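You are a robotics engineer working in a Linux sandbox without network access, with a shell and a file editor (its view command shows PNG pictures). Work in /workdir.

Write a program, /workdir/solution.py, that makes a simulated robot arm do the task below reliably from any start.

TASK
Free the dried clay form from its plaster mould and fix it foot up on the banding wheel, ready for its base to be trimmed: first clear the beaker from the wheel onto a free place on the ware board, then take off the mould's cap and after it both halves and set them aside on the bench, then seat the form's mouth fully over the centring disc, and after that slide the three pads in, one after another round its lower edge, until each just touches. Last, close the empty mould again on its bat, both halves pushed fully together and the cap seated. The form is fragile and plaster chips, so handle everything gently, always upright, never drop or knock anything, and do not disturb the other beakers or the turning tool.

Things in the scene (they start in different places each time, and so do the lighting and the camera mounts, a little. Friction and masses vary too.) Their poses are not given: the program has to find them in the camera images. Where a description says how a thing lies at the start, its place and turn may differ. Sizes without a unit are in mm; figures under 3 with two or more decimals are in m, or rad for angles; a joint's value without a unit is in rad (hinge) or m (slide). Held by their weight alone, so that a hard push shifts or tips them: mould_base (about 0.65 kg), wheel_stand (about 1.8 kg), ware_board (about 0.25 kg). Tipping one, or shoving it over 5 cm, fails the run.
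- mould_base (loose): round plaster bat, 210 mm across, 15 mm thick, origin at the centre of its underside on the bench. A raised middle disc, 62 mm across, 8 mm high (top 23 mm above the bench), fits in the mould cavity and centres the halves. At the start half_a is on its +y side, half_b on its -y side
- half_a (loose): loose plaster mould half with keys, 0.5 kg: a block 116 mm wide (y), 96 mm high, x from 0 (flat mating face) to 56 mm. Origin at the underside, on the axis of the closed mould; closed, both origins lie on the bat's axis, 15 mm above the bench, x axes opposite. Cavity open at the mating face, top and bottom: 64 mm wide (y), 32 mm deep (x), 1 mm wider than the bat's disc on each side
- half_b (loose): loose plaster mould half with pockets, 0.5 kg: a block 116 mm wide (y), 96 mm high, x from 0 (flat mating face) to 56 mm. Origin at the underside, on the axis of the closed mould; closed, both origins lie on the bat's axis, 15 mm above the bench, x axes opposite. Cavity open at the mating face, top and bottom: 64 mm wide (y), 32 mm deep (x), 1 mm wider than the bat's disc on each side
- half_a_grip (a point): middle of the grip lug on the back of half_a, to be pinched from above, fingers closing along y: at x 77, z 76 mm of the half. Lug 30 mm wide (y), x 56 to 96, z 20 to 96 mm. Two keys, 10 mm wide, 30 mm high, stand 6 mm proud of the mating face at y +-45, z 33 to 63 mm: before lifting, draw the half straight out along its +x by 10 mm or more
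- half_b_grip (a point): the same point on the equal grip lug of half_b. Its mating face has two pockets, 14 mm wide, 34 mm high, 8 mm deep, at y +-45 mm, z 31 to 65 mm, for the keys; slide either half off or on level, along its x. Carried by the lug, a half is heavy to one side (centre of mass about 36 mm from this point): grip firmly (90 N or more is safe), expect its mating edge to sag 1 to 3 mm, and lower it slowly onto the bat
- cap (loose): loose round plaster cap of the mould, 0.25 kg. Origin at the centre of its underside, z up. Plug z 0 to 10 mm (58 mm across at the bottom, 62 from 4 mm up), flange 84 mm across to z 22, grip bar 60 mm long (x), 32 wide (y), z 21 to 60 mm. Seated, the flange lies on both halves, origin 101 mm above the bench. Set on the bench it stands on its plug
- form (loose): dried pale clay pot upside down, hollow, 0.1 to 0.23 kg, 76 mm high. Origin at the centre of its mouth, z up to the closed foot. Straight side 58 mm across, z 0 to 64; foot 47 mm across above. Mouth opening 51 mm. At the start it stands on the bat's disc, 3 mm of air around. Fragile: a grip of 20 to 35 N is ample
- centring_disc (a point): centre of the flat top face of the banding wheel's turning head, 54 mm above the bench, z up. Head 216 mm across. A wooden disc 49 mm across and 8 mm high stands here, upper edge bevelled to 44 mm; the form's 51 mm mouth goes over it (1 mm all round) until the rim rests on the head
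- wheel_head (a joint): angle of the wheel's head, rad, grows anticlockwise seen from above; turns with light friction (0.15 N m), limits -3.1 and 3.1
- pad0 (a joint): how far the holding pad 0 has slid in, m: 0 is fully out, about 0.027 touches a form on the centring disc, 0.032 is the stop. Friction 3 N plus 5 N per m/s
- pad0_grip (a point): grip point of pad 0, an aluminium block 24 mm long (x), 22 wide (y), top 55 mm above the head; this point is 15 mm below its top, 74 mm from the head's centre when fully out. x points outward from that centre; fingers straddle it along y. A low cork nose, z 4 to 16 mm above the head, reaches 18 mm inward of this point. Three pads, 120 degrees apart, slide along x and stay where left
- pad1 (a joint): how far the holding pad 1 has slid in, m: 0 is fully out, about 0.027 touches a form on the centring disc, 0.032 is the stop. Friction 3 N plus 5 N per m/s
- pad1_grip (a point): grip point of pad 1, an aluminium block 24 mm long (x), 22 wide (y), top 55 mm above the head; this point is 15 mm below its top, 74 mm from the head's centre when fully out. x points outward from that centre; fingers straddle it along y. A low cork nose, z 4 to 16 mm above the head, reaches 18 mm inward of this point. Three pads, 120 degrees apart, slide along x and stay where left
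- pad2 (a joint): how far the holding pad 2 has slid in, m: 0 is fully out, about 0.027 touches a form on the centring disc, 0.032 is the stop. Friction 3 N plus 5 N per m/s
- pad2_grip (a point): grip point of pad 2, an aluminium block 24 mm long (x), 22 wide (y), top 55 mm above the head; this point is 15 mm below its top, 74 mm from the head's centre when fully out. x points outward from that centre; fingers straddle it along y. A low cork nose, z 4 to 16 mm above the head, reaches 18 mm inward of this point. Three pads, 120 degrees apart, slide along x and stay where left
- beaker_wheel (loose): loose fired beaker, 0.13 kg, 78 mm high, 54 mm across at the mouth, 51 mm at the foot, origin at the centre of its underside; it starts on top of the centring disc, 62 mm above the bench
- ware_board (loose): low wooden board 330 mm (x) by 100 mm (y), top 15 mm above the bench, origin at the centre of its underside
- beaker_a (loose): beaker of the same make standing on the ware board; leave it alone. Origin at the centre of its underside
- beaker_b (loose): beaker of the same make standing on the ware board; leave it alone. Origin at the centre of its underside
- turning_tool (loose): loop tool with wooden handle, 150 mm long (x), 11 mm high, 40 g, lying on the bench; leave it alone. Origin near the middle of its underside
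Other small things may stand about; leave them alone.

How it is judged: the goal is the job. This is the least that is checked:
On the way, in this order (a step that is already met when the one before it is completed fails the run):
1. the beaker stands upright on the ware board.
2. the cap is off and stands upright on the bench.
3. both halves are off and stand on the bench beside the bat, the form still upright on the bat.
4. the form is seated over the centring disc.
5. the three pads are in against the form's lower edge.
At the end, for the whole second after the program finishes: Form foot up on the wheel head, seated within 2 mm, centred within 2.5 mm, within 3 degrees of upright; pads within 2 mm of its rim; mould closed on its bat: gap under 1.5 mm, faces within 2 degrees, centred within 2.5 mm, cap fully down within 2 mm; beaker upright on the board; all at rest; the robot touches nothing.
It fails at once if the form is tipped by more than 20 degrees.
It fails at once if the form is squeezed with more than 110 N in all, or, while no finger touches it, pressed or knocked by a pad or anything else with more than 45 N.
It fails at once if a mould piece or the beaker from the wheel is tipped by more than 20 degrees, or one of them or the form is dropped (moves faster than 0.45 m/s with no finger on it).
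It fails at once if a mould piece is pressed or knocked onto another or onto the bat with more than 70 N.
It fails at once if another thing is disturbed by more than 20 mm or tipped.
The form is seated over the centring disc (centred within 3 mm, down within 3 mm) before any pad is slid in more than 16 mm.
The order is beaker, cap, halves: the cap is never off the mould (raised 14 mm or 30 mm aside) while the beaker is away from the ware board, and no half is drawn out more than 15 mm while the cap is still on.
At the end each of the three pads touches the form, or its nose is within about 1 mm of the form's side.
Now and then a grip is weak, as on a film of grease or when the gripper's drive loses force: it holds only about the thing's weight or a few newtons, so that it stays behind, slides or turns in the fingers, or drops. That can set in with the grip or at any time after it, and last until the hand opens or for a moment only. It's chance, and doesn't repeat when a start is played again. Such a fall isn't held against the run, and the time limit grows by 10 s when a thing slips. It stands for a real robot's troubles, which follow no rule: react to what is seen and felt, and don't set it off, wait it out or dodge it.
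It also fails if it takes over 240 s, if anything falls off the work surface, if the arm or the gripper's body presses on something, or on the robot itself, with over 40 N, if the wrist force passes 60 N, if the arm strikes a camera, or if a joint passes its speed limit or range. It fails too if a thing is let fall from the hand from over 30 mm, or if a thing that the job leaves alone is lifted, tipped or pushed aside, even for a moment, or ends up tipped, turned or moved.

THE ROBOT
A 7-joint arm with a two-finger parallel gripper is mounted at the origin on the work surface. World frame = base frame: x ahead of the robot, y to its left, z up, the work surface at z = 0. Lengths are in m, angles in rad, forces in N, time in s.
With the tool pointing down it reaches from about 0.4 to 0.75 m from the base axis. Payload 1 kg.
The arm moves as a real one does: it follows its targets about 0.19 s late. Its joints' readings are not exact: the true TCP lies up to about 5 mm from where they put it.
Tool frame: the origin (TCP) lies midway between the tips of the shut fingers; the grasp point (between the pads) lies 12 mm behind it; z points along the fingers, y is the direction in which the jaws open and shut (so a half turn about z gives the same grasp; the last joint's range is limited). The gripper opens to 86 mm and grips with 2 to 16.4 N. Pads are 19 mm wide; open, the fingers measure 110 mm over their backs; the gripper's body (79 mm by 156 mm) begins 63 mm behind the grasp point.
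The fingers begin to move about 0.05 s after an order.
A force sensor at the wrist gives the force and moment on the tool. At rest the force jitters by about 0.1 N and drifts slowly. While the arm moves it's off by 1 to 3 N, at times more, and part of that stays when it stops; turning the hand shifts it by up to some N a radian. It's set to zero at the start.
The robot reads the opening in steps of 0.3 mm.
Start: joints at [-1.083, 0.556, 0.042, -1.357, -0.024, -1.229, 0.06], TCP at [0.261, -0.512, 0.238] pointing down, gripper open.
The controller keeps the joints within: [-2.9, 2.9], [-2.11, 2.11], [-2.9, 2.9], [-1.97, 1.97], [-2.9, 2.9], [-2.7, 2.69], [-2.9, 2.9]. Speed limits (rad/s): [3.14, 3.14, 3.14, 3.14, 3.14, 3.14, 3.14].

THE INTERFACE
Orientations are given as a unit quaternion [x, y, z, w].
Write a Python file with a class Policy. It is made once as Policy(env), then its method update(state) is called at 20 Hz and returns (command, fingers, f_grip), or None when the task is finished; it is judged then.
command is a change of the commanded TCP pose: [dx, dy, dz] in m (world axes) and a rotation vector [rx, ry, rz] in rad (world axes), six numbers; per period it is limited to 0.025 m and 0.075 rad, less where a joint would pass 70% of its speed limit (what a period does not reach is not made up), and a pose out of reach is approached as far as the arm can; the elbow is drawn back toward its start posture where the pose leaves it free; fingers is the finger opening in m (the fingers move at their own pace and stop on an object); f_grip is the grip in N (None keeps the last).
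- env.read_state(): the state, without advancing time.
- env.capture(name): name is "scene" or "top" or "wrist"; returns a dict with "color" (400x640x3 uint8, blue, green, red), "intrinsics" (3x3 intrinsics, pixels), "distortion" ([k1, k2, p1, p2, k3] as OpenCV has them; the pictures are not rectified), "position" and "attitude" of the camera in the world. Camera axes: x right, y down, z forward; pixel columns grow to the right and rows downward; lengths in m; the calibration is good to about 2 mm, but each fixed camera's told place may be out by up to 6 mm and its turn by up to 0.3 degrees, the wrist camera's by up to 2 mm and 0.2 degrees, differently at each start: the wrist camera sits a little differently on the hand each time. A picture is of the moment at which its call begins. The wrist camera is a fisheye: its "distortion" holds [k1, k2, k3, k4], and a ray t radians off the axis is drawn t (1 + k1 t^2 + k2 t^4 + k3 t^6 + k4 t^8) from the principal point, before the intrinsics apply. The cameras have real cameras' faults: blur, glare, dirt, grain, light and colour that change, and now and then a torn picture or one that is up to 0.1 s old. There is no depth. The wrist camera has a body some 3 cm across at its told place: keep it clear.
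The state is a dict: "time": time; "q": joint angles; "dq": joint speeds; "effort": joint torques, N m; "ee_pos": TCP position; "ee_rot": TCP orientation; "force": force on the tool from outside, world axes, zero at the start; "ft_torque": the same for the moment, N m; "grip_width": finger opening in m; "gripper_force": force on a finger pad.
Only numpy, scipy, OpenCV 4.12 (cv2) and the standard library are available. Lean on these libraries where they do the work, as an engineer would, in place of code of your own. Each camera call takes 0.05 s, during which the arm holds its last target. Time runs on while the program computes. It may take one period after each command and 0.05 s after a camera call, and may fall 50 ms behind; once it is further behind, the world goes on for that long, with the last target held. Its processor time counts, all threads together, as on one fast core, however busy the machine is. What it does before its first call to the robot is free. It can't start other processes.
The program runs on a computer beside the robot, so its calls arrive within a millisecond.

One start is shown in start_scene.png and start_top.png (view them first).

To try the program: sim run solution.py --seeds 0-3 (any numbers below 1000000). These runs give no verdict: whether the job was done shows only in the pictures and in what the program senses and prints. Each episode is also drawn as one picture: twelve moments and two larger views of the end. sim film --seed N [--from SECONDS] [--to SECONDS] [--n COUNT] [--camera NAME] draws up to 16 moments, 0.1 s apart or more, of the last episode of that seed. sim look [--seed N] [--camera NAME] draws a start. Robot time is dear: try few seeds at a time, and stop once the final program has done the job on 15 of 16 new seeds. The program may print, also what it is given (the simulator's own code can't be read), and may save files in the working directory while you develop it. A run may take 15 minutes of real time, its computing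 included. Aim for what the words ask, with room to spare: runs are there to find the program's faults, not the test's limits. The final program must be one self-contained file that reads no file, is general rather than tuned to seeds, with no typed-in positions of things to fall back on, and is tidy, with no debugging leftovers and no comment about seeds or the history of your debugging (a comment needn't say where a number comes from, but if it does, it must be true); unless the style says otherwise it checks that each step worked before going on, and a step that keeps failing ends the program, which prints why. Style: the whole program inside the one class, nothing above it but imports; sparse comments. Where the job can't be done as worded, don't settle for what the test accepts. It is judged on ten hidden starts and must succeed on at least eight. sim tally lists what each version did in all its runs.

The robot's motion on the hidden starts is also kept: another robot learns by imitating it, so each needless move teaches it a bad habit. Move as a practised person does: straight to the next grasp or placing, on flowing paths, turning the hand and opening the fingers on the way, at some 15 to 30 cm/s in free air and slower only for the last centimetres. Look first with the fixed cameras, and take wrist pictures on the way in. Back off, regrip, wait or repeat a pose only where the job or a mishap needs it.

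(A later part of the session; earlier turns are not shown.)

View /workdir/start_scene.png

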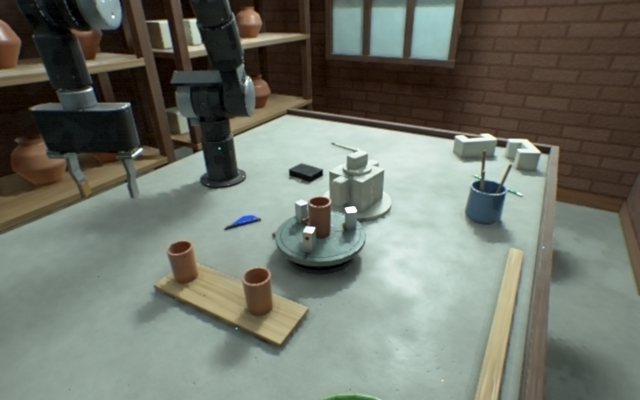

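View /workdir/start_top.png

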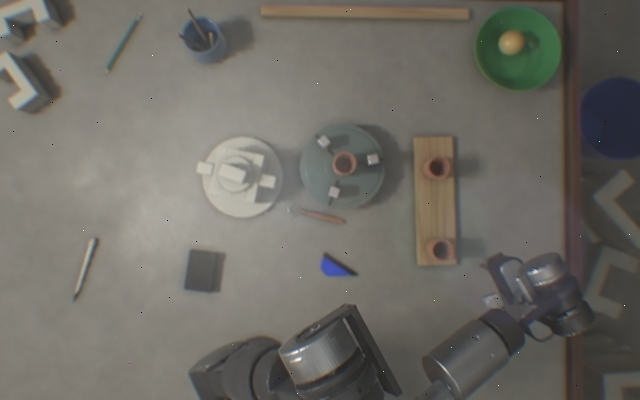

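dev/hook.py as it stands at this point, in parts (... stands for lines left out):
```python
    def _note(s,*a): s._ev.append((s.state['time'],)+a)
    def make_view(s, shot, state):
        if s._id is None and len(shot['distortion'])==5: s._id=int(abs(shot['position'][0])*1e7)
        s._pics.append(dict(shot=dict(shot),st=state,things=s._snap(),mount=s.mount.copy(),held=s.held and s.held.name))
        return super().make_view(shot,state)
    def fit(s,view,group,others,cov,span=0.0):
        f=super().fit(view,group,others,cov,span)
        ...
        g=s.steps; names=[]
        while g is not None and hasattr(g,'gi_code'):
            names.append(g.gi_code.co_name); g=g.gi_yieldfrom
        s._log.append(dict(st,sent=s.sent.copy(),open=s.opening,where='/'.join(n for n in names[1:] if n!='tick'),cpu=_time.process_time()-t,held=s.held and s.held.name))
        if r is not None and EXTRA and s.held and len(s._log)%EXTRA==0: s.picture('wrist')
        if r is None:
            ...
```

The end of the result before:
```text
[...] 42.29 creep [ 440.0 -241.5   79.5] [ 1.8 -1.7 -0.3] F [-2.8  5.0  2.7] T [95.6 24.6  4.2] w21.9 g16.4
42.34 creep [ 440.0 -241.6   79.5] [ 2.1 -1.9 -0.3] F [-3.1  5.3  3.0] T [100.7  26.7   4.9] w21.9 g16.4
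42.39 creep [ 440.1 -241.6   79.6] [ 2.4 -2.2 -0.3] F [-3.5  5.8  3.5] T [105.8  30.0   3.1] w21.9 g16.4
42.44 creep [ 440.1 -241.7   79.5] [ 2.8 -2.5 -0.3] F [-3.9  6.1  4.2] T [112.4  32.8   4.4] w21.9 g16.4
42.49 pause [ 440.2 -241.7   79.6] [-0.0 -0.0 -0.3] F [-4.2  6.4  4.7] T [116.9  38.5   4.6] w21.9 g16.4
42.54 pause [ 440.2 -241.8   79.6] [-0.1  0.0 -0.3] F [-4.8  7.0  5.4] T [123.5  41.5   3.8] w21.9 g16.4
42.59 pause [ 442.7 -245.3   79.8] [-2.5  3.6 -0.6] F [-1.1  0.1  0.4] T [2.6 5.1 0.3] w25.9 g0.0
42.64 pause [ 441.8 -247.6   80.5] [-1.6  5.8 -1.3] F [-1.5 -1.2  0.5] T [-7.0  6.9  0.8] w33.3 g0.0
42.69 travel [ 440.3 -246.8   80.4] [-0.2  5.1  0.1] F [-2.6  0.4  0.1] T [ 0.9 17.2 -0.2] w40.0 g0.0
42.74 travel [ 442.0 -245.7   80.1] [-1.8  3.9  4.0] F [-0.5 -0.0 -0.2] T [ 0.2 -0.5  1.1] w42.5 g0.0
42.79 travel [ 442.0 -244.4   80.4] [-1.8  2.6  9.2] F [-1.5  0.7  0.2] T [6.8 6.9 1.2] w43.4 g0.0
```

```bash
cd /workdir/dev; cat > t6.py <<'E'
from show import *
log,pics,ev=run(0)
def test(shape,solids,name,idx,fam=False):
    solution.Policy.SHAPES[shape]=solids; out=[]
    for i in idx:
        p,v=pol(pics[i]); g,o=p.split(p.family(name) if fam else [name])
        f=p.fit(v,g,o,p.level_cov(.005,.005,.01,.05),.004); out.append(np.r_[(g[0].pos+f.change[:3])*1e3,f.share*10])
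    print(solids,'\n',np.array(out).T)
for r in (108,107,106):
    test('head',[(r,r,-12,0),(24.5,22,0,8)],'head',[4,5,49,50,51,52,53,54,55,56])
for r in (105,104.5): test('bat',[(r,r,0,15),(31,31,15,23)],'bat',[16,17,24,25,32,33,34,42,43,44,45])
p,v=pol(pics[53]); sheet([draw(p,v,5)[400:1400,1000:2200],cv2.resize(pics[49]['shot']['color'],None,fx=5,fy=5,interpolation=2)[200:1200,1000:2200]],2)
E
python3 t6.py
```

View /workdir/pics/a.png

```text
[(108, 108, -12, 0), (24.5, 22, 0, 8)] 
 [[ 484.7  484.0  483.0  483.4  483.6  483.6  483.7  484.2  483.7  483.6]
 [-271.7 -272.7 -276.0 -275.1 -273.6 -273.4 -273.4 -272.8 -273.7 -274.1]
 [  51.1   50.0   50.7   50.9   50.7   50.8   50.9   51.2   49.1   49.1]
 [   7.3    6.7    7.3    5.4    7.4    7.2    7.3    7.2    7.4    7.4]]
[(107, 107, -12, 0), (24.5, 22, 0, 8)] 
 [[ 484.4  484.1  483.2  483.4  483.6  483.6  483.6  484.1  483.7  483.7]
 [-272.9 -273.6 -275.6 -275.5 -274.1 -274.0 -274.1 -273.4 -274.2 -274.4]
 [  54.1   52.6   52.6   52.9   52.7   52.6   52.7   53.5   51.3   51.1]
 [   7.1    6.7    7.3    5.4    7.3    7.2    7.3    7.2    7.4    7.4]]
[(106, 106, -12, 0), (24.5, 22, 0, 8)] 
 [[ 484.1  484.2  483.4  483.5  483.5  483.6  483.6  484.1  483.7  483.7]
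 [-274.2 -274.4 -275.2 -275.3 -274.6 -274.6 -274.7 -274.0 -274.6 -274.6]
 [  56.9   55.3   54.5   54.9   54.6   54.4   54.4   55.7   53.6   53.2]
 [   7.1    6.6    7.2    5.4    7.4    7.3    7.2    7.2    7.4    7.4]]
[(105, 105, 0, 15), (31, 31, 15, 23)] 
 [[543.7 543.4 542.6 542.2 543.3 543.4 543.6 543.9 543.2 543.1 543.3]
 [ 54.3  54.4  53.8  53.3  53.4  53.4  53.7  53.8  53.8  53.0  53.4]
 [ -3.0  -2.6  -2.3  -1.6  -0.8  -0.8  -2.1   0.0  -1.9  -4.2  -2.0]
 [  8.3   8.3   6.1   7.6   7.2   8.4   8.2   6.4   6.8   7.0   7.1]]
[(104.5, 104.5, 0, 15), (31, 31, 15, 23)] 
 [[543.6 543.4 542.7 542.2 543.2 543.3 543.5 544.3 543.4 543.1 543.3]
 [ 53.7  54.0  54.0  53.3  53.1  52.9  53.1  53.3  53.4  52.6  53.1]
 [ -1.5  -1.1  -1.1  -0.4   0.4   0.4  -0.8   1.2  -0.7  -3.0  -1.1]
 [  8.3   8.3   6.1   7.5   7.2   8.4   8.2   6.4   6.9   6.9   7.2]]
```

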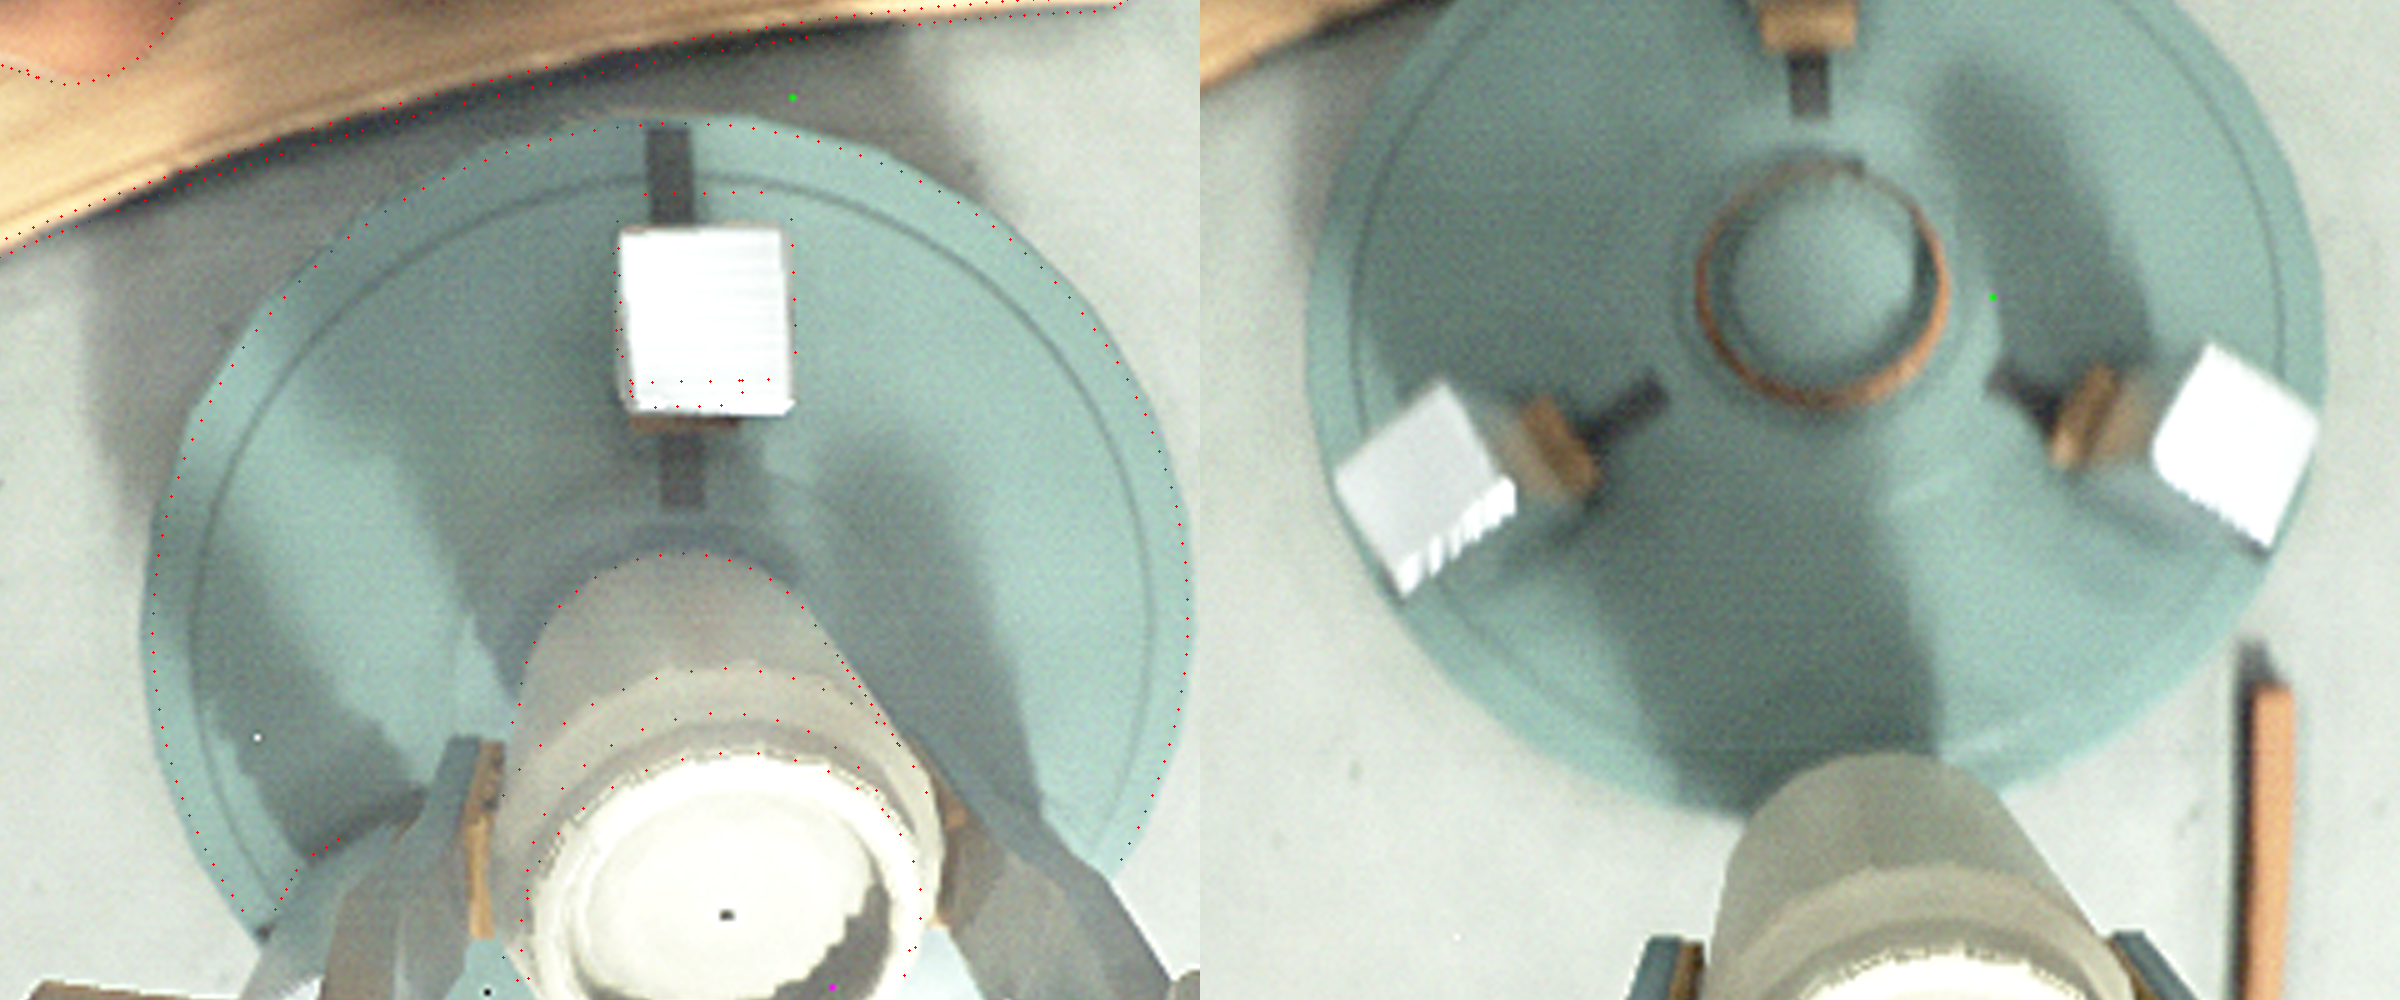

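```bash
cd /workdir; python3 - <<'E'
s=open('solution.py').read()
def rep(a,b):
    global s
    assert s.count(a)==1,(a,s.count(a)); s=s.replace(a,b)
rep('"head": [(108, 108, -12, 0)','"head": [(107, 107, -12, 0)')
rep('"form": [(29, 29, 0, 64), (23.5, 23.5, 64, 76)]','"form": [(29, 29, 0, 64), (23.5, 23, 64, 76)]')
rep('"beaker": [(25.5, 27, 0, 78)]','"beaker": [(25.3, 26.7, 0, 78)]')
rep('''"half": (0.069, 0.062, 0.030),
              "form": (0, 0.036, 0.058), "pad": (0, 0.030, 0.022)}''','''"half": (0.072, 0.042, 0.030),
              "form": (0, 0.036, 0.058)}''')
rep("FIRST_TARGET = (0.261, -0.512, 0.238)","""FINGER_EDGE, FINGER_BACK = 0.010, 0.007
    FIRST_TARGET = (0.2608, -0.5125, 0.2385)
    SHOULDER, HAND, STRETCH = 0.282, 0.309, (0.456, 0.786)""")
rep("rest = self.target - self.sent","rest = self.within_reach(self.target) - self.sent")
rep("np.linalg.norm(rest[:3]) / 0.02,","np.linalg.norm(rest[:3]) / 0.024,")
a=s.index("    def track(self, view, name):");b=s.index("    # ---------------------------------------------------------------- survey")
s=s[:a]+'''    def track(self, view, name):
        """Update a thing from a wrist view: first with its base, then each thing on that base."""
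        root = self.things[name].base or name
        thing, pose = self.things[root], self.pose_of(view.hand, self.sent[5])
        if thing.seen is not None:
            # The arm's own error changes as it moves.
            turned = abs(pose[5] - thing.seen[5])
            drift = min(0.008 * np.linalg.norm((pose - thing.seen)[:3]) + 0.001 * turned, 0.003) + 2e-4
            thing.cov = thing.cov + self.level_cov(drift, drift, 0.3 * drift, drift)
        thing.seen = pose
        # A picture may be stale, which moves it along the hand's path; depth is known least.
        late = 0.05 * self.velocity()
        late[:3] += np.cross(late[3:], thing.pos - view.hand.pos)
        depth = 0.012 * np.r_[thing.pos - view.pos, 0, 0, 0]
        far = 0.15 * np.linalg.norm(depth)
        error = self.level_cov(far, far, far, 0.004) + np.outer(late, late) + np.outer(depth, depth)
        base = self.refine(view, root, error)
        if base and np.linalg.norm(late[:3]) < 0.008:
            # Things on the base are judged against where this same picture puts the base.
            back = view.pos.copy()
            view.pos = view.pos - base.rest[:3]
            for child in self.family(root)[1:]:
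                self.refine(view, child, self.level_cov(far, far, 0, 0.01))
            view.pos = back
        return base is not None

'''+s[b:]
rep('''        if fit.share < 0.3 or fit.count < 30:
            return False''','''        if fit.share < 0.35 or fit.count < 30:
            return None''')
rep('''1e-12 * np.eye(6)
        return True''','''1e-12 * np.eye(6)
        fit.rest = fit.change - gain @ fit.change
        return fit''')
rep('''        fit = self.fit(view, group, others, thing.cov + error, span)
''','''        if thing.cov[5, 5] > 0.1 ** 2:
            self.shift(group, self.scan([view], group, others, np.arange(-5, 6) * 0.08, 0, 1)[0])
        fit = self.fit(view, group, others, thing.cov + error, span)
''')
rep('''            pos = self.things["head"].pos + 0.074 * self.turn(yaw)[:, 0]
            self.add(name, "pad", pos, yaw, "head", (0.001, 0.001, 0, 0))''','''            self.add(name, "pad", self.things["head"].pos + 0.072 * self.turn(yaw)[:, 0], yaw, "head")''')
rep('''        self.things["beaker_a"].base = self.things["beaker_b"].base = "board"
''','''        for name in ("beaker_a", "beaker_b"):
            self.things[name].base, self.things[name].cov = "board", self.level_cov(0.003, 0.003, 0, 0)
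        for name in self.PADS:
            slide = 0.002 * np.r_[self.things[name].rot[:, 0], 0, 0, 0]
            self.things[name].cov = self.level_cov(0, 0, 0, 0) + np.outer(slide, slide)
''')
rep('(0.0002, 0.0002, 0, 0.08))','(0.0002, 0.0002, 0, 0.15))')
rep('''        self.clutter = self.find_clutter(views[0])
''','''        self.clutter = self.find_clutter(views[0])
        strange = self.clutter & (self.heights(0.04) == 0)
        self.clutter_height = self.widen(np.float32(0.03) * strange, 0.012)
''')
rep("def bench_place(self, name, wish, reserved=()):","def bench_place(self, name, wish):")
rep('''        for place, radius in reserved:
            taken |= ~self.away(place[:2], radius)
        taken = (taken & (self.heights(0.04) == 0)) | (taken & ~self.explained)
''','')
a=s.index("    # ---------------------------------------------------------------- motion")
s=s[:a]+'''    # ---------------------------------------------------------------- motion

    def now(self):
        return self.state["time"]

    def force(self, count=1):
        return np.median([s["force"] for s in list(self.history)[-count:]], 0)

    def velocity(self):
        old, new = self.history[-2], self.history[-1]
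        change = self.pose_of(self.hand_of(new)) - self.pose_of(self.hand_of(old))
        change[5] = self.wrap(change[5])
        return change / max(new["time"] - old["time"], self.PERIOD)

    def within_reach(self, pose):
        """Lean the hand where the elbow could not otherwise bend or stretch far enough."""
        wrist = pose[:3] - self.HAND * self.attitude(pose)[:, 2] - self.SHOULDER * self.UP
        stretch = np.linalg.norm(wrist)
        lean = (np.clip(stretch, *self.STRETCH) - stretch) / self.HAND
        return pose + np.r_[0, 0, 0, lean * np.cross(self.UP, wrist / stretch)]

    def tick(self):
        """Let one period pass, keeping the held thing's pose and watching the grip."""
        yield
        if self.held:
            hand = self.hand_of(self.state)
            self.carry_along(hand)
            if hand.width < self.held.width - 0.005:
                name, self.held = self.held.name, None
                raise self.Mishap(f"{name} slipped out of the fingers")

    def carry_along(self, hand):
        thing = self.things[self.held.name]
        thing.pos, thing.rot = hand.pos + hand.rot @ self.held.pos, hand.rot @ self.held.rot

    def pause(self, seconds):
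        for _ in range(round(seconds / self.PERIOD)):
            yield from self.tick()

    def halt(self):
        self.target = self.pose_of(self.hand_of(self.state), self.target[5])

    @staticmethod
    def ease(u):
        u = np.clip(u, 0, 1)
        return u * u * (3 - 2 * u)

    @staticmethod
    def unease(s):
        return 0.5 - np.sin(np.arcsin(1 - 2 * np.clip(s, 0, 1)) / 3)

    @staticmethod
    def duration(distance, speed, accel):
        return max(1.5 * abs(distance) / speed, np.sqrt(6 * abs(distance) / accel), 0.1)

    def plan_path(self, start, end, opening, entry):
        """Top height, and start and length in time of the rise, the crossing and the descent."""
        speed, accel = (0.26, 0.8) if self.held else (0.3, 1.1)
        points = np.vstack([self.hand_points(w) for w in (self.state["grip_width"], opening)])
        if self.held:
            edges = self.things[self.held.name].model.edges[::3, :3]
            points = np.vstack([points, edges @ self.held.rot.T + self.held.pos])
        plan = np.maximum(self.heights(0.009, self.held and self.held.name), self.clutter_height)
        share = np.linspace(0, 1, 41)
        along = self.ease(share)
        poses = start + np.outer(along, end - start)
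        offsets = np.array([points @ self.attitude(pose).T for pose in poses])
        needed = (plan[self.cell_of(offsets + poses[:, None, :3])] - offsets[..., 2]).max(1) + 0.01
        needed[along > 0.8] = needed[along > 0.8].clip(end[2] + entry)
        way = np.linalg.norm((end - start)[:2]) + 0.05 * abs((end - start)[5])
        between = (along * way > 0.0015) & ((1 - along) * way > 0.0015)
        top = max([start[2], end[2], *(needed[between] + 0.008)])
        rise = self.duration(top - start[2], speed, accel)
        fall = self.duration(top - end[2], 0.7 * speed, 0.5 * accel)
        cross = max(self.duration(np.linalg.norm((end - start)[:2]), speed, accel),
                    self.duration(np.linalg.norm((end - start)[3:]), 1.3, 5))
        clear = rise * self.unease((needed - start[2]) / max(top - start[2], 1e-6))
        cross_at = max([0, *(clear - cross * share)[between & (needed > start[2])]])
        sunk = fall * self.unease((top - needed) / max(top - end[2], 1e-6))
        fall_at = max([0.7 * rise, cross_at + cross - 0.75 * fall,
                       *(cross_at + cross * share - sunk)[between & (needed > end[2])]])
        return top, np.array([0, cross_at, fall_at]), np.array([rise, cross, fall])

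    def travel(self, goal, watch=None, opening=None, lead=(0, 0, 0), entry=0.0):
        """Move in one arc, over whatever is in the way, to a goal that pictures may still correct.

        The lead is a slow first stretch; the entry is the least straight descent at the end.
        """
        lead = np.r_[lead, 0, 0, 0]
        start, aim = self.target + lead, goal()
        top, begins, lengths = self.plan_path(start, aim, opening or self.state["grip_width"], entry)
        lead_time = self.duration(np.linalg.norm(lead), 0.06, 0.25)
        begins += 0.75 * lead_time * lead.any()
        total, t0, looked, due, t = (begins + lengths).max(), self.now(), -1, False, 0
        while t < total:
            t = self.now() - t0 + self.PERIOD
            if due:
                self.look(watch if near else None)
                t = looked = t + self.PERIOD
            near = watch and np.linalg.norm((self.state["ee_pos"] - aim[:3])[:2]) < 0.1
            due = (near or self.held) and t - looked > (0.14 if near else 0.34) and t < total - 0.05
            # The arm holds its target during a picture, so the step before one is made longer.
            rise, cross, fall = self.ease((t + 0.5 * self.PERIOD * bool(due) - begins) / lengths)
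            aim += 0.4 * (goal() - aim)
            self.target = start + cross * (aim - start) + lead * (self.ease(t / lead_time) - 1)
            self.target[2] += rise * (top - start[2]) + fall * (aim[2] - top) - cross * (aim - start)[2]
            if opening and cross > 0.05:
                self.opening = opening
            yield from self.tick()
            if t > 0.6 and np.linalg.norm(self.force() - self.force(12)) > 13:
                raise self.Mishap("the hand met something on its way")
        self.target = goal()

    def settle(self, goal, tolerance):
        """Let the hand catch up with its goal; returns within a second in any case."""
        for _ in range(20):
            self.target = goal()
            error = self.target[:3] - self.state["ee_pos"]
            if np.linalg.norm(error) < tolerance:
                return
            yield from self.tick()

    def push(self, goal, direction, beyond, limit, drag=0.0, fast=0.04, slow=0.01, watch=None):
        """Feel along a line for a contact expected at the goal, going at most so far beyond it.

        Returns how far short of the goal the hand stopped, and whether it felt the contact.
        """
        advance, free, steady = self.target[:3] @ direction, self.force(4), None
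        for count in range(200):
            pose = goal()
            error = pose[:3] - self.state["ee_pos"]
            short = error @ direction
            if steady is None and short < 0.004:
                steady = self.force(4)
            if steady is None:
                felt = (free - self.force()) @ direction > limit + drag + 2.5
            else:
                felt = (steady - self.force()) @ direction > limit
            ahead = advance - self.state["ee_pos"] @ direction
            stop = felt or short < -beyond or ahead > 0.025
            if stop:
                advance -= ahead
            else:
                left = pose[:3] @ direction - advance
                advance += self.PERIOD * np.clip((left - 0.002) / 0.15, slow, fast)
            # Friction in the joints pulls a slow hand off its line; steer against that.
            aside = np.clip(error - short * direction, -0.003, 0.003) * (not stop)
            self.target = pose + np.r_[0.6 * aside + (advance - pose[:3] @ direction) * direction, 0, 0, 0]
            if stop:
                return short, felt
            if watch and count % 4 == 1 and short > 0.007:
                self.look(watch)
            yield from self.tick()
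        raise self.Mishap("a push did not end")

    # ---------------------------------------------------------------- handling

    def look(self, name):
        """One wrist picture, to check the held thing and to update the named one."""
        view = self.picture("wrist")
        if self.held:
            self.carry_along(view.hand)
            self.check_hold(view)
        return self.track(view, name) if name else False

    def check_hold(self, view):
        pass

    def nearest_yaw(self, yaw, place, period=np.pi, near=None):
        """Of the hand turns that do the same, the nearest that the wrist can take easily."""
        near = self.target[5] if near is None else near
        options = near + self.wrap(yaw - near, period) + period * np.arange(-2, 3)
        twist = np.abs(options - np.arctan2(place[1], place[0]))
        return options[(np.abs(options - near) + 10 * (twist - 2.5).clip(0)).argmin()]

    def grasp_pose(self, name, yaw):
        thing = self.things[name]
        x, z, _ = self.GRASPS[thing.model.shape]
        if len(thing.model.boxes):
            yaw += self.wrap(self.heading(thing.rot) - yaw, np.pi)
        return np.r_[thing.pos + thing.rot @ (x, 0, z), np.cross(self.UP, thing.rot[:, 2])[:2], yaw]

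    def pick(self, name):
        thing = self.things[name]
        x, z, width = self.GRASPS[thing.model.shape]
        flat = len(thing.model.boxes) > 0
        yaw = self.nearest_yaw(self.heading(thing.rot) if flat else self.target[5], thing.pos)

        def goal():
            return self.grasp_pose(name, yaw)

        yield from self.travel(goal, name, min(width + 0.024, self.SPAN), entry=0.03)
        self.opening = width + 0.012
        yield from self.tick()
        self.look(name)
        yield from self.settle(goal, 0.0015)
        self.opening = 0
        for _ in range(16):
            yield from self.tick()
            before = self.history[-2]["grip_width"]
            if self.state["gripper_force"] > 1 and before - self.state["grip_width"] < 0.0005:
                break
        hand = self.hand_of(self.state)
        if abs(hand.width - width) > 0.004:
            raise self.Mishap(f"the fingers did not close on {name}")
        # The fingers centre the thing between them and square up its flat sides.
        point = (thing.pos + thing.rot @ (x, 0, z) - hand.pos) @ hand.rot * (1, 0, 1)
        rot = hand.rot.T @ thing.rot
        if flat:
            rot = self.turn(-self.wrap(self.heading(rot), np.pi)) @ rot
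        self.held = Record(name=name, pos=point - rot @ (x, 0, z), rot=rot, width=hand.width,
                           base=thing.base, origin=self.target.copy(), slipped=False)
        thing.base = None

    def placing_pose(self, pos, yaw):
        """The hand pose that has the held thing upright at a place."""
        rot = self.turn(yaw) @ self.held.rot.T
        return self.pose_of(Record(pos=pos - rot @ self.held.pos, rot=rot), self.target[5])

    def lower(self, place, yaw, watch=None, lead=(0, 0, 0.006), above=0.005, entry=0.012, limit=2.0):
        """Carry the held thing over a place and feel it down; returns how high it stopped."""
        yield from self.travel(lambda: self.placing_pose(place() + above * self.UP, yaw()), watch,
                               lead=lead, entry=entry)
        short, felt = yield from self.push(lambda: self.placing_pose(place(), yaw()), -self.UP, 0.008,
                                           limit, fast=0.025, slow=0.012, watch=watch)
        if not felt:
            raise self.Mishap(f"{self.held.name} met no support")
        return short

    def release(self, base, height, gap=0.022):
        """Open the fingers round a thing that stands at a known height on its base or the bench."""
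        thing = self.things[self.held.name]
        self.opening, self.held = min(self.held.width + gap, self.SPAN), None
        thing.base, thing.rot, thing.seen = base, self.turn(self.heading(thing.rot)), self.target.copy()
        thing.cov = self.level_cov(0.001, 0.001, 0 if base else 0.001, 0.01)
        thing.pos[2] = self.things[base or "bat"].pos[2] + height
        yield from self.pause(0.2)

    def transfer(self, name, put, *args):
        for _ in range(5):
            try:
                yield from self.pick(name)
                yield from put(name, *args)
                return
            except self.Mishap as mishap:
                print(f"Trying again: {mishap}")
                raise self.Failure("no recovery")
        raise self.Failure(f"{name} could not be put in its place")

    def free_half(self, name):
        """Take a half's weight; returns the straight draw that frees it if it is on the bat."""
        half, bat = self.things[name], self.things["bat"]
        rest, start = self.force(3)[2], self.target[2]
        while rest - self.force()[2] < 3 and self.state["ee_pos"][2] < start + 0.003:
            self.target[2] = min(self.target[2] + 0.0008, start + 0.006)
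            yield from self.tick()
        self.target[2] = self.state["ee_pos"][2] + 0.001
        out = half.rot[:, 0] * (1, 1, 0)
        draw = 0.03 - (half.pos - bat.pos) @ out if self.held.base == "bat" else 0
        return max(draw, 0) * out + 0.004 * self.UP

    # ---------------------------------------------------------------- the steps

    def put_on_board(self, name):
        board, spot = self.things["board"], self.board_place()
        yaw = self.heading(self.things[name].rot)
        short = yield from self.lower(lambda: board.pos + board.rot @ spot, lambda: yaw, "board", above=0.006)
        if short > 0.008:
            raise self.Mishap("the beaker stopped above the board")
        yield from self.release("board", 0.015)

    def put_aside(self, name, wish):
        thing, lead = self.things[name], 0.012 * self.UP
        place, yaw = self.bench_place(name, wish), self.heading(thing.rot)
        place[2] = self.things["bat"].pos[2]
        if thing.model.shape == "half":
            lead = yield from self.free_half(name)
        if (yield from self.lower(lambda: place, lambda: yaw, lead=lead)) > 0.007:
            raise self.Mishap(f"{name} stopped above the bench")
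        yield from self.release(None, 0)

    def insert(self, name, place, watch, depth, limit):
        """Lower the held thing over or into its seat; where it catches, look again and retry."""
        yaw, lead = self.heading(self.things[name].rot), 0.006 * self.UP
        for miss in ((0, 0, 0), (0, 0, 0), (0.002, 0, 0), (-0.002, 0, 0), (0, 0.002, 0), (0, -0.002, 0)):
            short = yield from self.lower(lambda: place() + miss, lambda: yaw, watch, lead, depth + 0.006,
                                          0.02 * lead.any(), limit)
            if short < 0.0035:
                return
            print(f"Trying again: {name} caught {1000 * short:.0f} mm above its seat")
            self.target[2] += 0.008
            yield from self.pause(0.4)
            for _ in range(2):
                self.look(watch)
                yield from self.tick()
            lead = np.zeros(3)
        raise self.Failure(f"{name} does not go into its seat")

    def seat_form(self, name):
        head = self.things["head"]
        yield from self.insert(name, lambda: head.pos, "head", 0.008, 3.5)
        yield from self.release("head", 0)

    def pad_order(self):
        """The round of the pads, with a hand turn for each, that takes the least travel and turning."""
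        rounds = []
        for names in permutations(self.PADS):
            pos, yaws, cost = self.target[:3], [self.target[5]], 0
            for name in (*names, "half_b"):
                thing = self.things[name]
                period = np.pi / 2 if name in self.PADS else np.pi
                yaws.append(self.nearest_yaw(self.heading(thing.rot), thing.pos, period, yaws[-1]))
                cost += np.linalg.norm(thing.pos - pos) + 0.1 * abs(yaws[-1] - yaws[-2])
                pos = thing.pos
            rounds.append((cost, list(zip(names, yaws[1:]))))
        return min(rounds)[1]

    def slide_pad(self, name, yaw):
        """Push a pad in with the shut fingertips: a gripped pad lets the arm lift or drag the wheel."""
        pad, head = self.things[name], self.things["head"]
        edgewise = abs(np.cos(yaw - self.heading(pad.rot))) > 0.7
        behind = 0.012 + (self.FINGER_EDGE if edgewise else self.FINGER_BACK)

        def pose(radius):
            turn = yaw + self.wrap(self.heading(pad.rot) - yaw, np.pi / 2)
            return np.r_[head.pos + (radius + behind) * pad.rot[:, 0] + 0.036 * self.UP, 0, 0, turn]

        for _ in range(3):
            try:
                back = 0.004 * (self.target[:3] - head.pos) * (1, 1, 0) / 0.07
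                yield from self.travel(lambda: pose(0.083), name, 1e-4, back)
                yield from self.settle(lambda: pose(0.083), 0.008)
                short, felt = yield from self.push(lambda: pose(0.047), -pad.rot[:, 0], 0.004, 2.2, 4.0,
                                                   fast=0.05, slow=0.008)
                pad.pos = head.pos + (0.047 + max(short, 0)) * pad.rot[:, 0]
                if felt and short < 0.0035:
                    return
                print(f"Trying again: {name} did not come to touch the form")
            except self.Mishap as mishap:
                print(f"Trying again: {mishap}")
                self.halt()
        raise self.Failure(f"{name} could not be slid in")

    def close_half(self, name, yaw, mate=None):
        """Stand a half on the bat, a little out, and push it home with the fingers eased open."""
        half, bat = self.things[name], self.things["bat"]
        yaw -= self.heading(bat.rot)

        def facing():
            return self.heading(self.things[mate].rot) + np.pi if mate else self.heading(bat.rot) + yaw

        def place(out):
            centre = bat.pos + 0.015 * self.UP
            if mate:
                centre = (centre + self.things[mate].pos) / 2
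            return centre + out * self.turn(facing())[:, 0]

        lead = yield from self.free_half(name)
        if (yield from self.lower(lambda: place(0.016), facing, "bat", lead, entry=0.022)) > 0.005:
            raise self.Mishap(f"{name} stopped above the bat")
        yield from self.release("bat", 0.015, 0.003)
        out = self.turn(facing())[:, 0]
        end = np.r_[place(0.056 + self.FINGER_EDGE)[:2], self.state["ee_pos"][2], 0, 0,
                    self.nearest_yaw(facing(), bat.pos)]
        short, felt = yield from self.push(lambda: end, -out, 0.0025 if mate else 0.0005, 2.0, 5.0,
                                           fast=0.025, slow=0.008)
        half.pos = place(short)
        self.target[:3] += 0.004 * out
        self.opening = 0.05
        yield from self.pause(0.2)
        self.look("bat")

    def seat_cap(self, name):
        a, b = self.things["half_a"], self.things["half_b"]
        yield from self.insert(name, lambda: (a.pos + b.pos) / 2 + 0.086 * self.UP, "bat", 0.01, 2.5)
        yield from self.release("bat", 0.101)

    def job(self):
        self.calibrate_mount(self.picture("wrist", 3))
        for _ in range(3):
            missing = self.survey([self.picture("top", 3), self.picture("scene", 3)])
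            yield from self.tick()
            if not missing:
                break
        else:
            raise self.Failure("could not find " + ", ".join(missing))
        bat = self.things["bat"]

        yield from self.transfer("beaker", self.put_on_board)
        # The arm's height error, found at the wheel, is nearly the same at the mould.
        self.shift(self.split(self.family("bat"))[0], np.eye(6)[2] * (self.things["head"].pos[2] - 0.054))
        bat.cov = self.level_cov(0.006, 0.006, 0.0015, 0.03)

        yield from self.transfer("cap", self.put_aside, bat.pos + 0.3 * self.things["half_a"].rot[:, 0])
        self.add("form", "form", bat.pos + 0.023 * self.UP, 0, "bat", (0.001, 0.001, 0, 0))
        yaw = self.heading(self.things["half_b"].rot)
        for name in ("half_a", "half_b"):
            yield from self.transfer(name, self.put_aside, bat.pos + 0.14 * self.things[name].rot[:, 0])

        yield from self.transfer("form", self.seat_form)
        for name, turn in self.pad_order():
            yield from self.slide_pad(name, turn)

        yield from self.transfer("half_b", self.close_half, yaw)
        yield from self.transfer("half_a", self.close_half, yaw + np.pi, "half_b")
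        yield from self.transfer("cap", self.seat_cap)
        end = self.target + 0.07 * np.eye(6)[2]
        yield from self.travel(lambda: end, "bat")
'''
rep("from types","from itertools import permutations\nfrom types")
open('solution.py','w').write(s)
h=open('dev/hook.py').read()
h=h.replace("held=s.held and s.held.name))\n        return super","held=s.held and s.held.name,rel=s.held and (s.held.pos.copy(),s.held.rot.copy())))\n        return super")
open('dev/hook.py','w').write(h)
E
dev/run.sh 0; cd dev; python3 show.py 0 phase
```

```text
seed 0: stopped at 63.13 s: the program stopped with an error, or used up its computing time (63.13 s, 0.68 s of it while the program computed)
  peaks (forces smoothed over 0.04 s; joint_speed as a share of its limit): {'wrist_N': 10.1, 'joint_speed': 0.32}
  printed:
    Traceback (most recent call last):
      File "/workdir/dev/dbg.py", line 1003, in update
        _pk.dump((s._log,s._pics,s._ev),open('/workdir/data/run_%d.pkl'%s._id,'wb')); print('ID',s._id)
        ~~~~~~~~^^^^^^^^^^^^^^^^^^^^^^^^^^^^^^^^^^^^^^^^^^^^^^^^^^^^^^^^^^^^^^^^^^^^
    OSError: [Errno 27] File too large
    Trying again: cap slipped out of the fingers
    Stopped: no recovery
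seed 0 drawn, picture: /workdir/pics/film_23_0.png
1 run
0.00  None [ 260.2 -508.8  235.5] -63 [0.0 0.0 0.0] 85.6
1.49 pick/travel None [ 260.3 -508.7  235.5] -63 [ 0.1  0.0 -0.1] 85.6
3.39 pick/settle None [ 484.5 -272.1  127.6] -63 [-0.2  0.2 -0.2] 77.9
4.04 pick None [ 482.3 -273.4  112.5] -63 [-0.1  0.3 -0.0] 61.9
4.24 travel beaker [ 482.2 -273.2  112.3] -63 [0.2 0.2 0.5] 53.6
5.94 lower/creep beaker [ 480.3 -451.1   84.0] -63 [ 0.3 -0.0 -1.5] 53.6
6.64 release/pause None [ 479.1 -453.3   65.5] -63 [-0.2  0.5  1.5] 53.6
6.84 pick/travel None [ 478.7 -453.1   63.9] -63 [-0.4  0.4 -0.3] 71.8
9.79 pick/settle None [545.5  52.3 143.4] -104 [ 2.3 -1.0  0.0] 56.1
10.44 pick None [542.9  54.8 128.2] -104 [ 2.3 -1.0 -0.0] 40.0
10.64 set_aside/travel cap [543.2  54.4 127.8] -104 [ 2.5 -1.1  0.3] 32.3
12.99 set_aside/lower/creep cap [619.0 347.0  43.7] -104 [ 2.8 -1.4 -2.3] 32.3
13.59 set_aside/release/pause None [618.0 348.7  27.2] -104 [ 1.5 -1.1  0.4] 32.3
13.79 pick/travel None [617.8 349.2  25.7] -104 [ 2.1 -1.6  0.0] 50.5
15.69 pick/settle None [560.0 122.6  89.0] -104 [ 3.1 -1.2 -0.1] 53.9
16.34 pick None [558.5 119.7  76.5] -104 [ 2.1 -1.1  0.0] 37.9
16.54 set_aside/travel half_a [558.5 119.5  76.4] -104 [ 2.2 -1.0  0.1] 29.9
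18.34 set_aside/lower/creep half_a [544.5 285.5  74.8] -104 [ 2.3 -1.0 -5.3] 29.9
18.99 set_aside/release/pause None [546.4 288.7  60.9] -104 [ 2.3 -1.1 -1.3] 29.9
19.19 pick/travel None [546.7 287.9  60.4] -104 [ 2.0 -1.1  0.0] 48.0
21.44 pick/settle None [527.3 -12.6  88.2] -104 [ 2.3 -0.9  0.2] 53.9
22.09 pick None [526.3 -14.1  76.3] -104 [ 2.3 -1.0  0.0] 37.9
22.29 set_aside/travel half_b [526.3 -14.3  76.2] -104 [ 2.3 -0.9 -0.0] 29.9
24.84 set_aside/lower/creep half_b [715.3 -27.6  75.7] -104 [ 2.6 -1.0 -5.1] 29.9
25.54 set_aside/release/pause None [718.3 -26.8  59.6] -104 [ 1.8 -1.0 -1.4] 29.9
25.74 pick/travel None [719.8 -26.9  59.3] -104 [ 2.4 -1.1  0.4] 48.0
27.59 pick/settle None [545.1  53.2  69.2] -104 [ 2.1 -0.5 -0.3] 81.9
28.19 pick None [543.4  53.4  58.4] -104 [ 2.0 -1.2  0.0] 65.9
28.39 travel form [543.3  53.4  58.2] -104 [ 2.3 -1.1  0.2] 57.6
30.24 settle form [ 482.1 -269.3  110.2] -104 [ 2.9 -1.3 -2.3] 57.6
30.74 creep form [ 483.0 -274.2  100.6] -104 [ 2.1 -1.0 -1.8] 57.6
31.84 release/pause None [ 483.6 -274.8   89.2] -104 [1.4 0.1 3.7] 57.6
32.04 pick/travel None [ 483.7 -275.3   88.3] -104 [ 1.9 -0.6  0.3] 75.8
33.74 pick/settle None [ 553.6 -252.0   93.7] -162 [ 3.1 -4.9 -0.9] 45.9
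34.19 pick None [ 553.1 -250.6   80.4] -162 [ 2.8 -4.9 -0.2] 29.9
34.39 creep pad0 [ 552.8 -251.1   78.9] -162 [ 3.1 -4.6  2.9] 21.9
36.99 release/pause None [ 522.5 -259.7   79.6] -162 [  5.3  -3.3 -15.6] 21.9
37.19 pick/travel None [ 523.3 -266.0   85.5] -162 [ 3.2 -6.0  0.6] 40.0
39.99 pick/settle None [ 427.6 -230.1   95.8] -42 [-0.9  0.6 -0.1] 45.9
40.59 pick None [ 422.4 -226.7   79.4] -42 [-1.2  0.4  0.0] 29.9
40.79 creep pad1 [ 423.1 -226.6   79.5] -42 [-1.5  1.2  0.3] 21.9
42.49 release/pause None [ 440.2 -241.7   79.6] -42 [-4.2  6.4  4.7] 21.9
42.69 pick/travel None [ 440.3 -246.8   80.4] -42 [-2.6  0.4  0.1] 40.0
44.44 pick/settle None [ 464.5 -346.8   96.7] -102 [ 2.1 -0.1  0.2] 45.9
44.94 pick None [ 462.0 -345.5   80.6] -102 [ 2.4 -1.0 -0.2] 29.9
45.14 creep pad2 [ 462.6 -345.6   79.6] -102 [ 2.9 -1.5  1.0] 21.9
47.74 release/pause None [ 467.9 -313.5   80.0] -102 [ -0.1  -3.8 -14.3] 21.9
47.94 travel None [ 473.3 -312.9   84.7] -102 [ 3.4 -0.7  0.5] 40.0
48.64  None [ 468.4 -314.8  149.7] -102 [ 2.5 -1.9  0.3] 43.7
cpu [0.03, 0.031, 0.031, 0.032, 0.033, 0.034, 0.035, 0.036, 0.036, 0.039, 0.04, 1.396]
```

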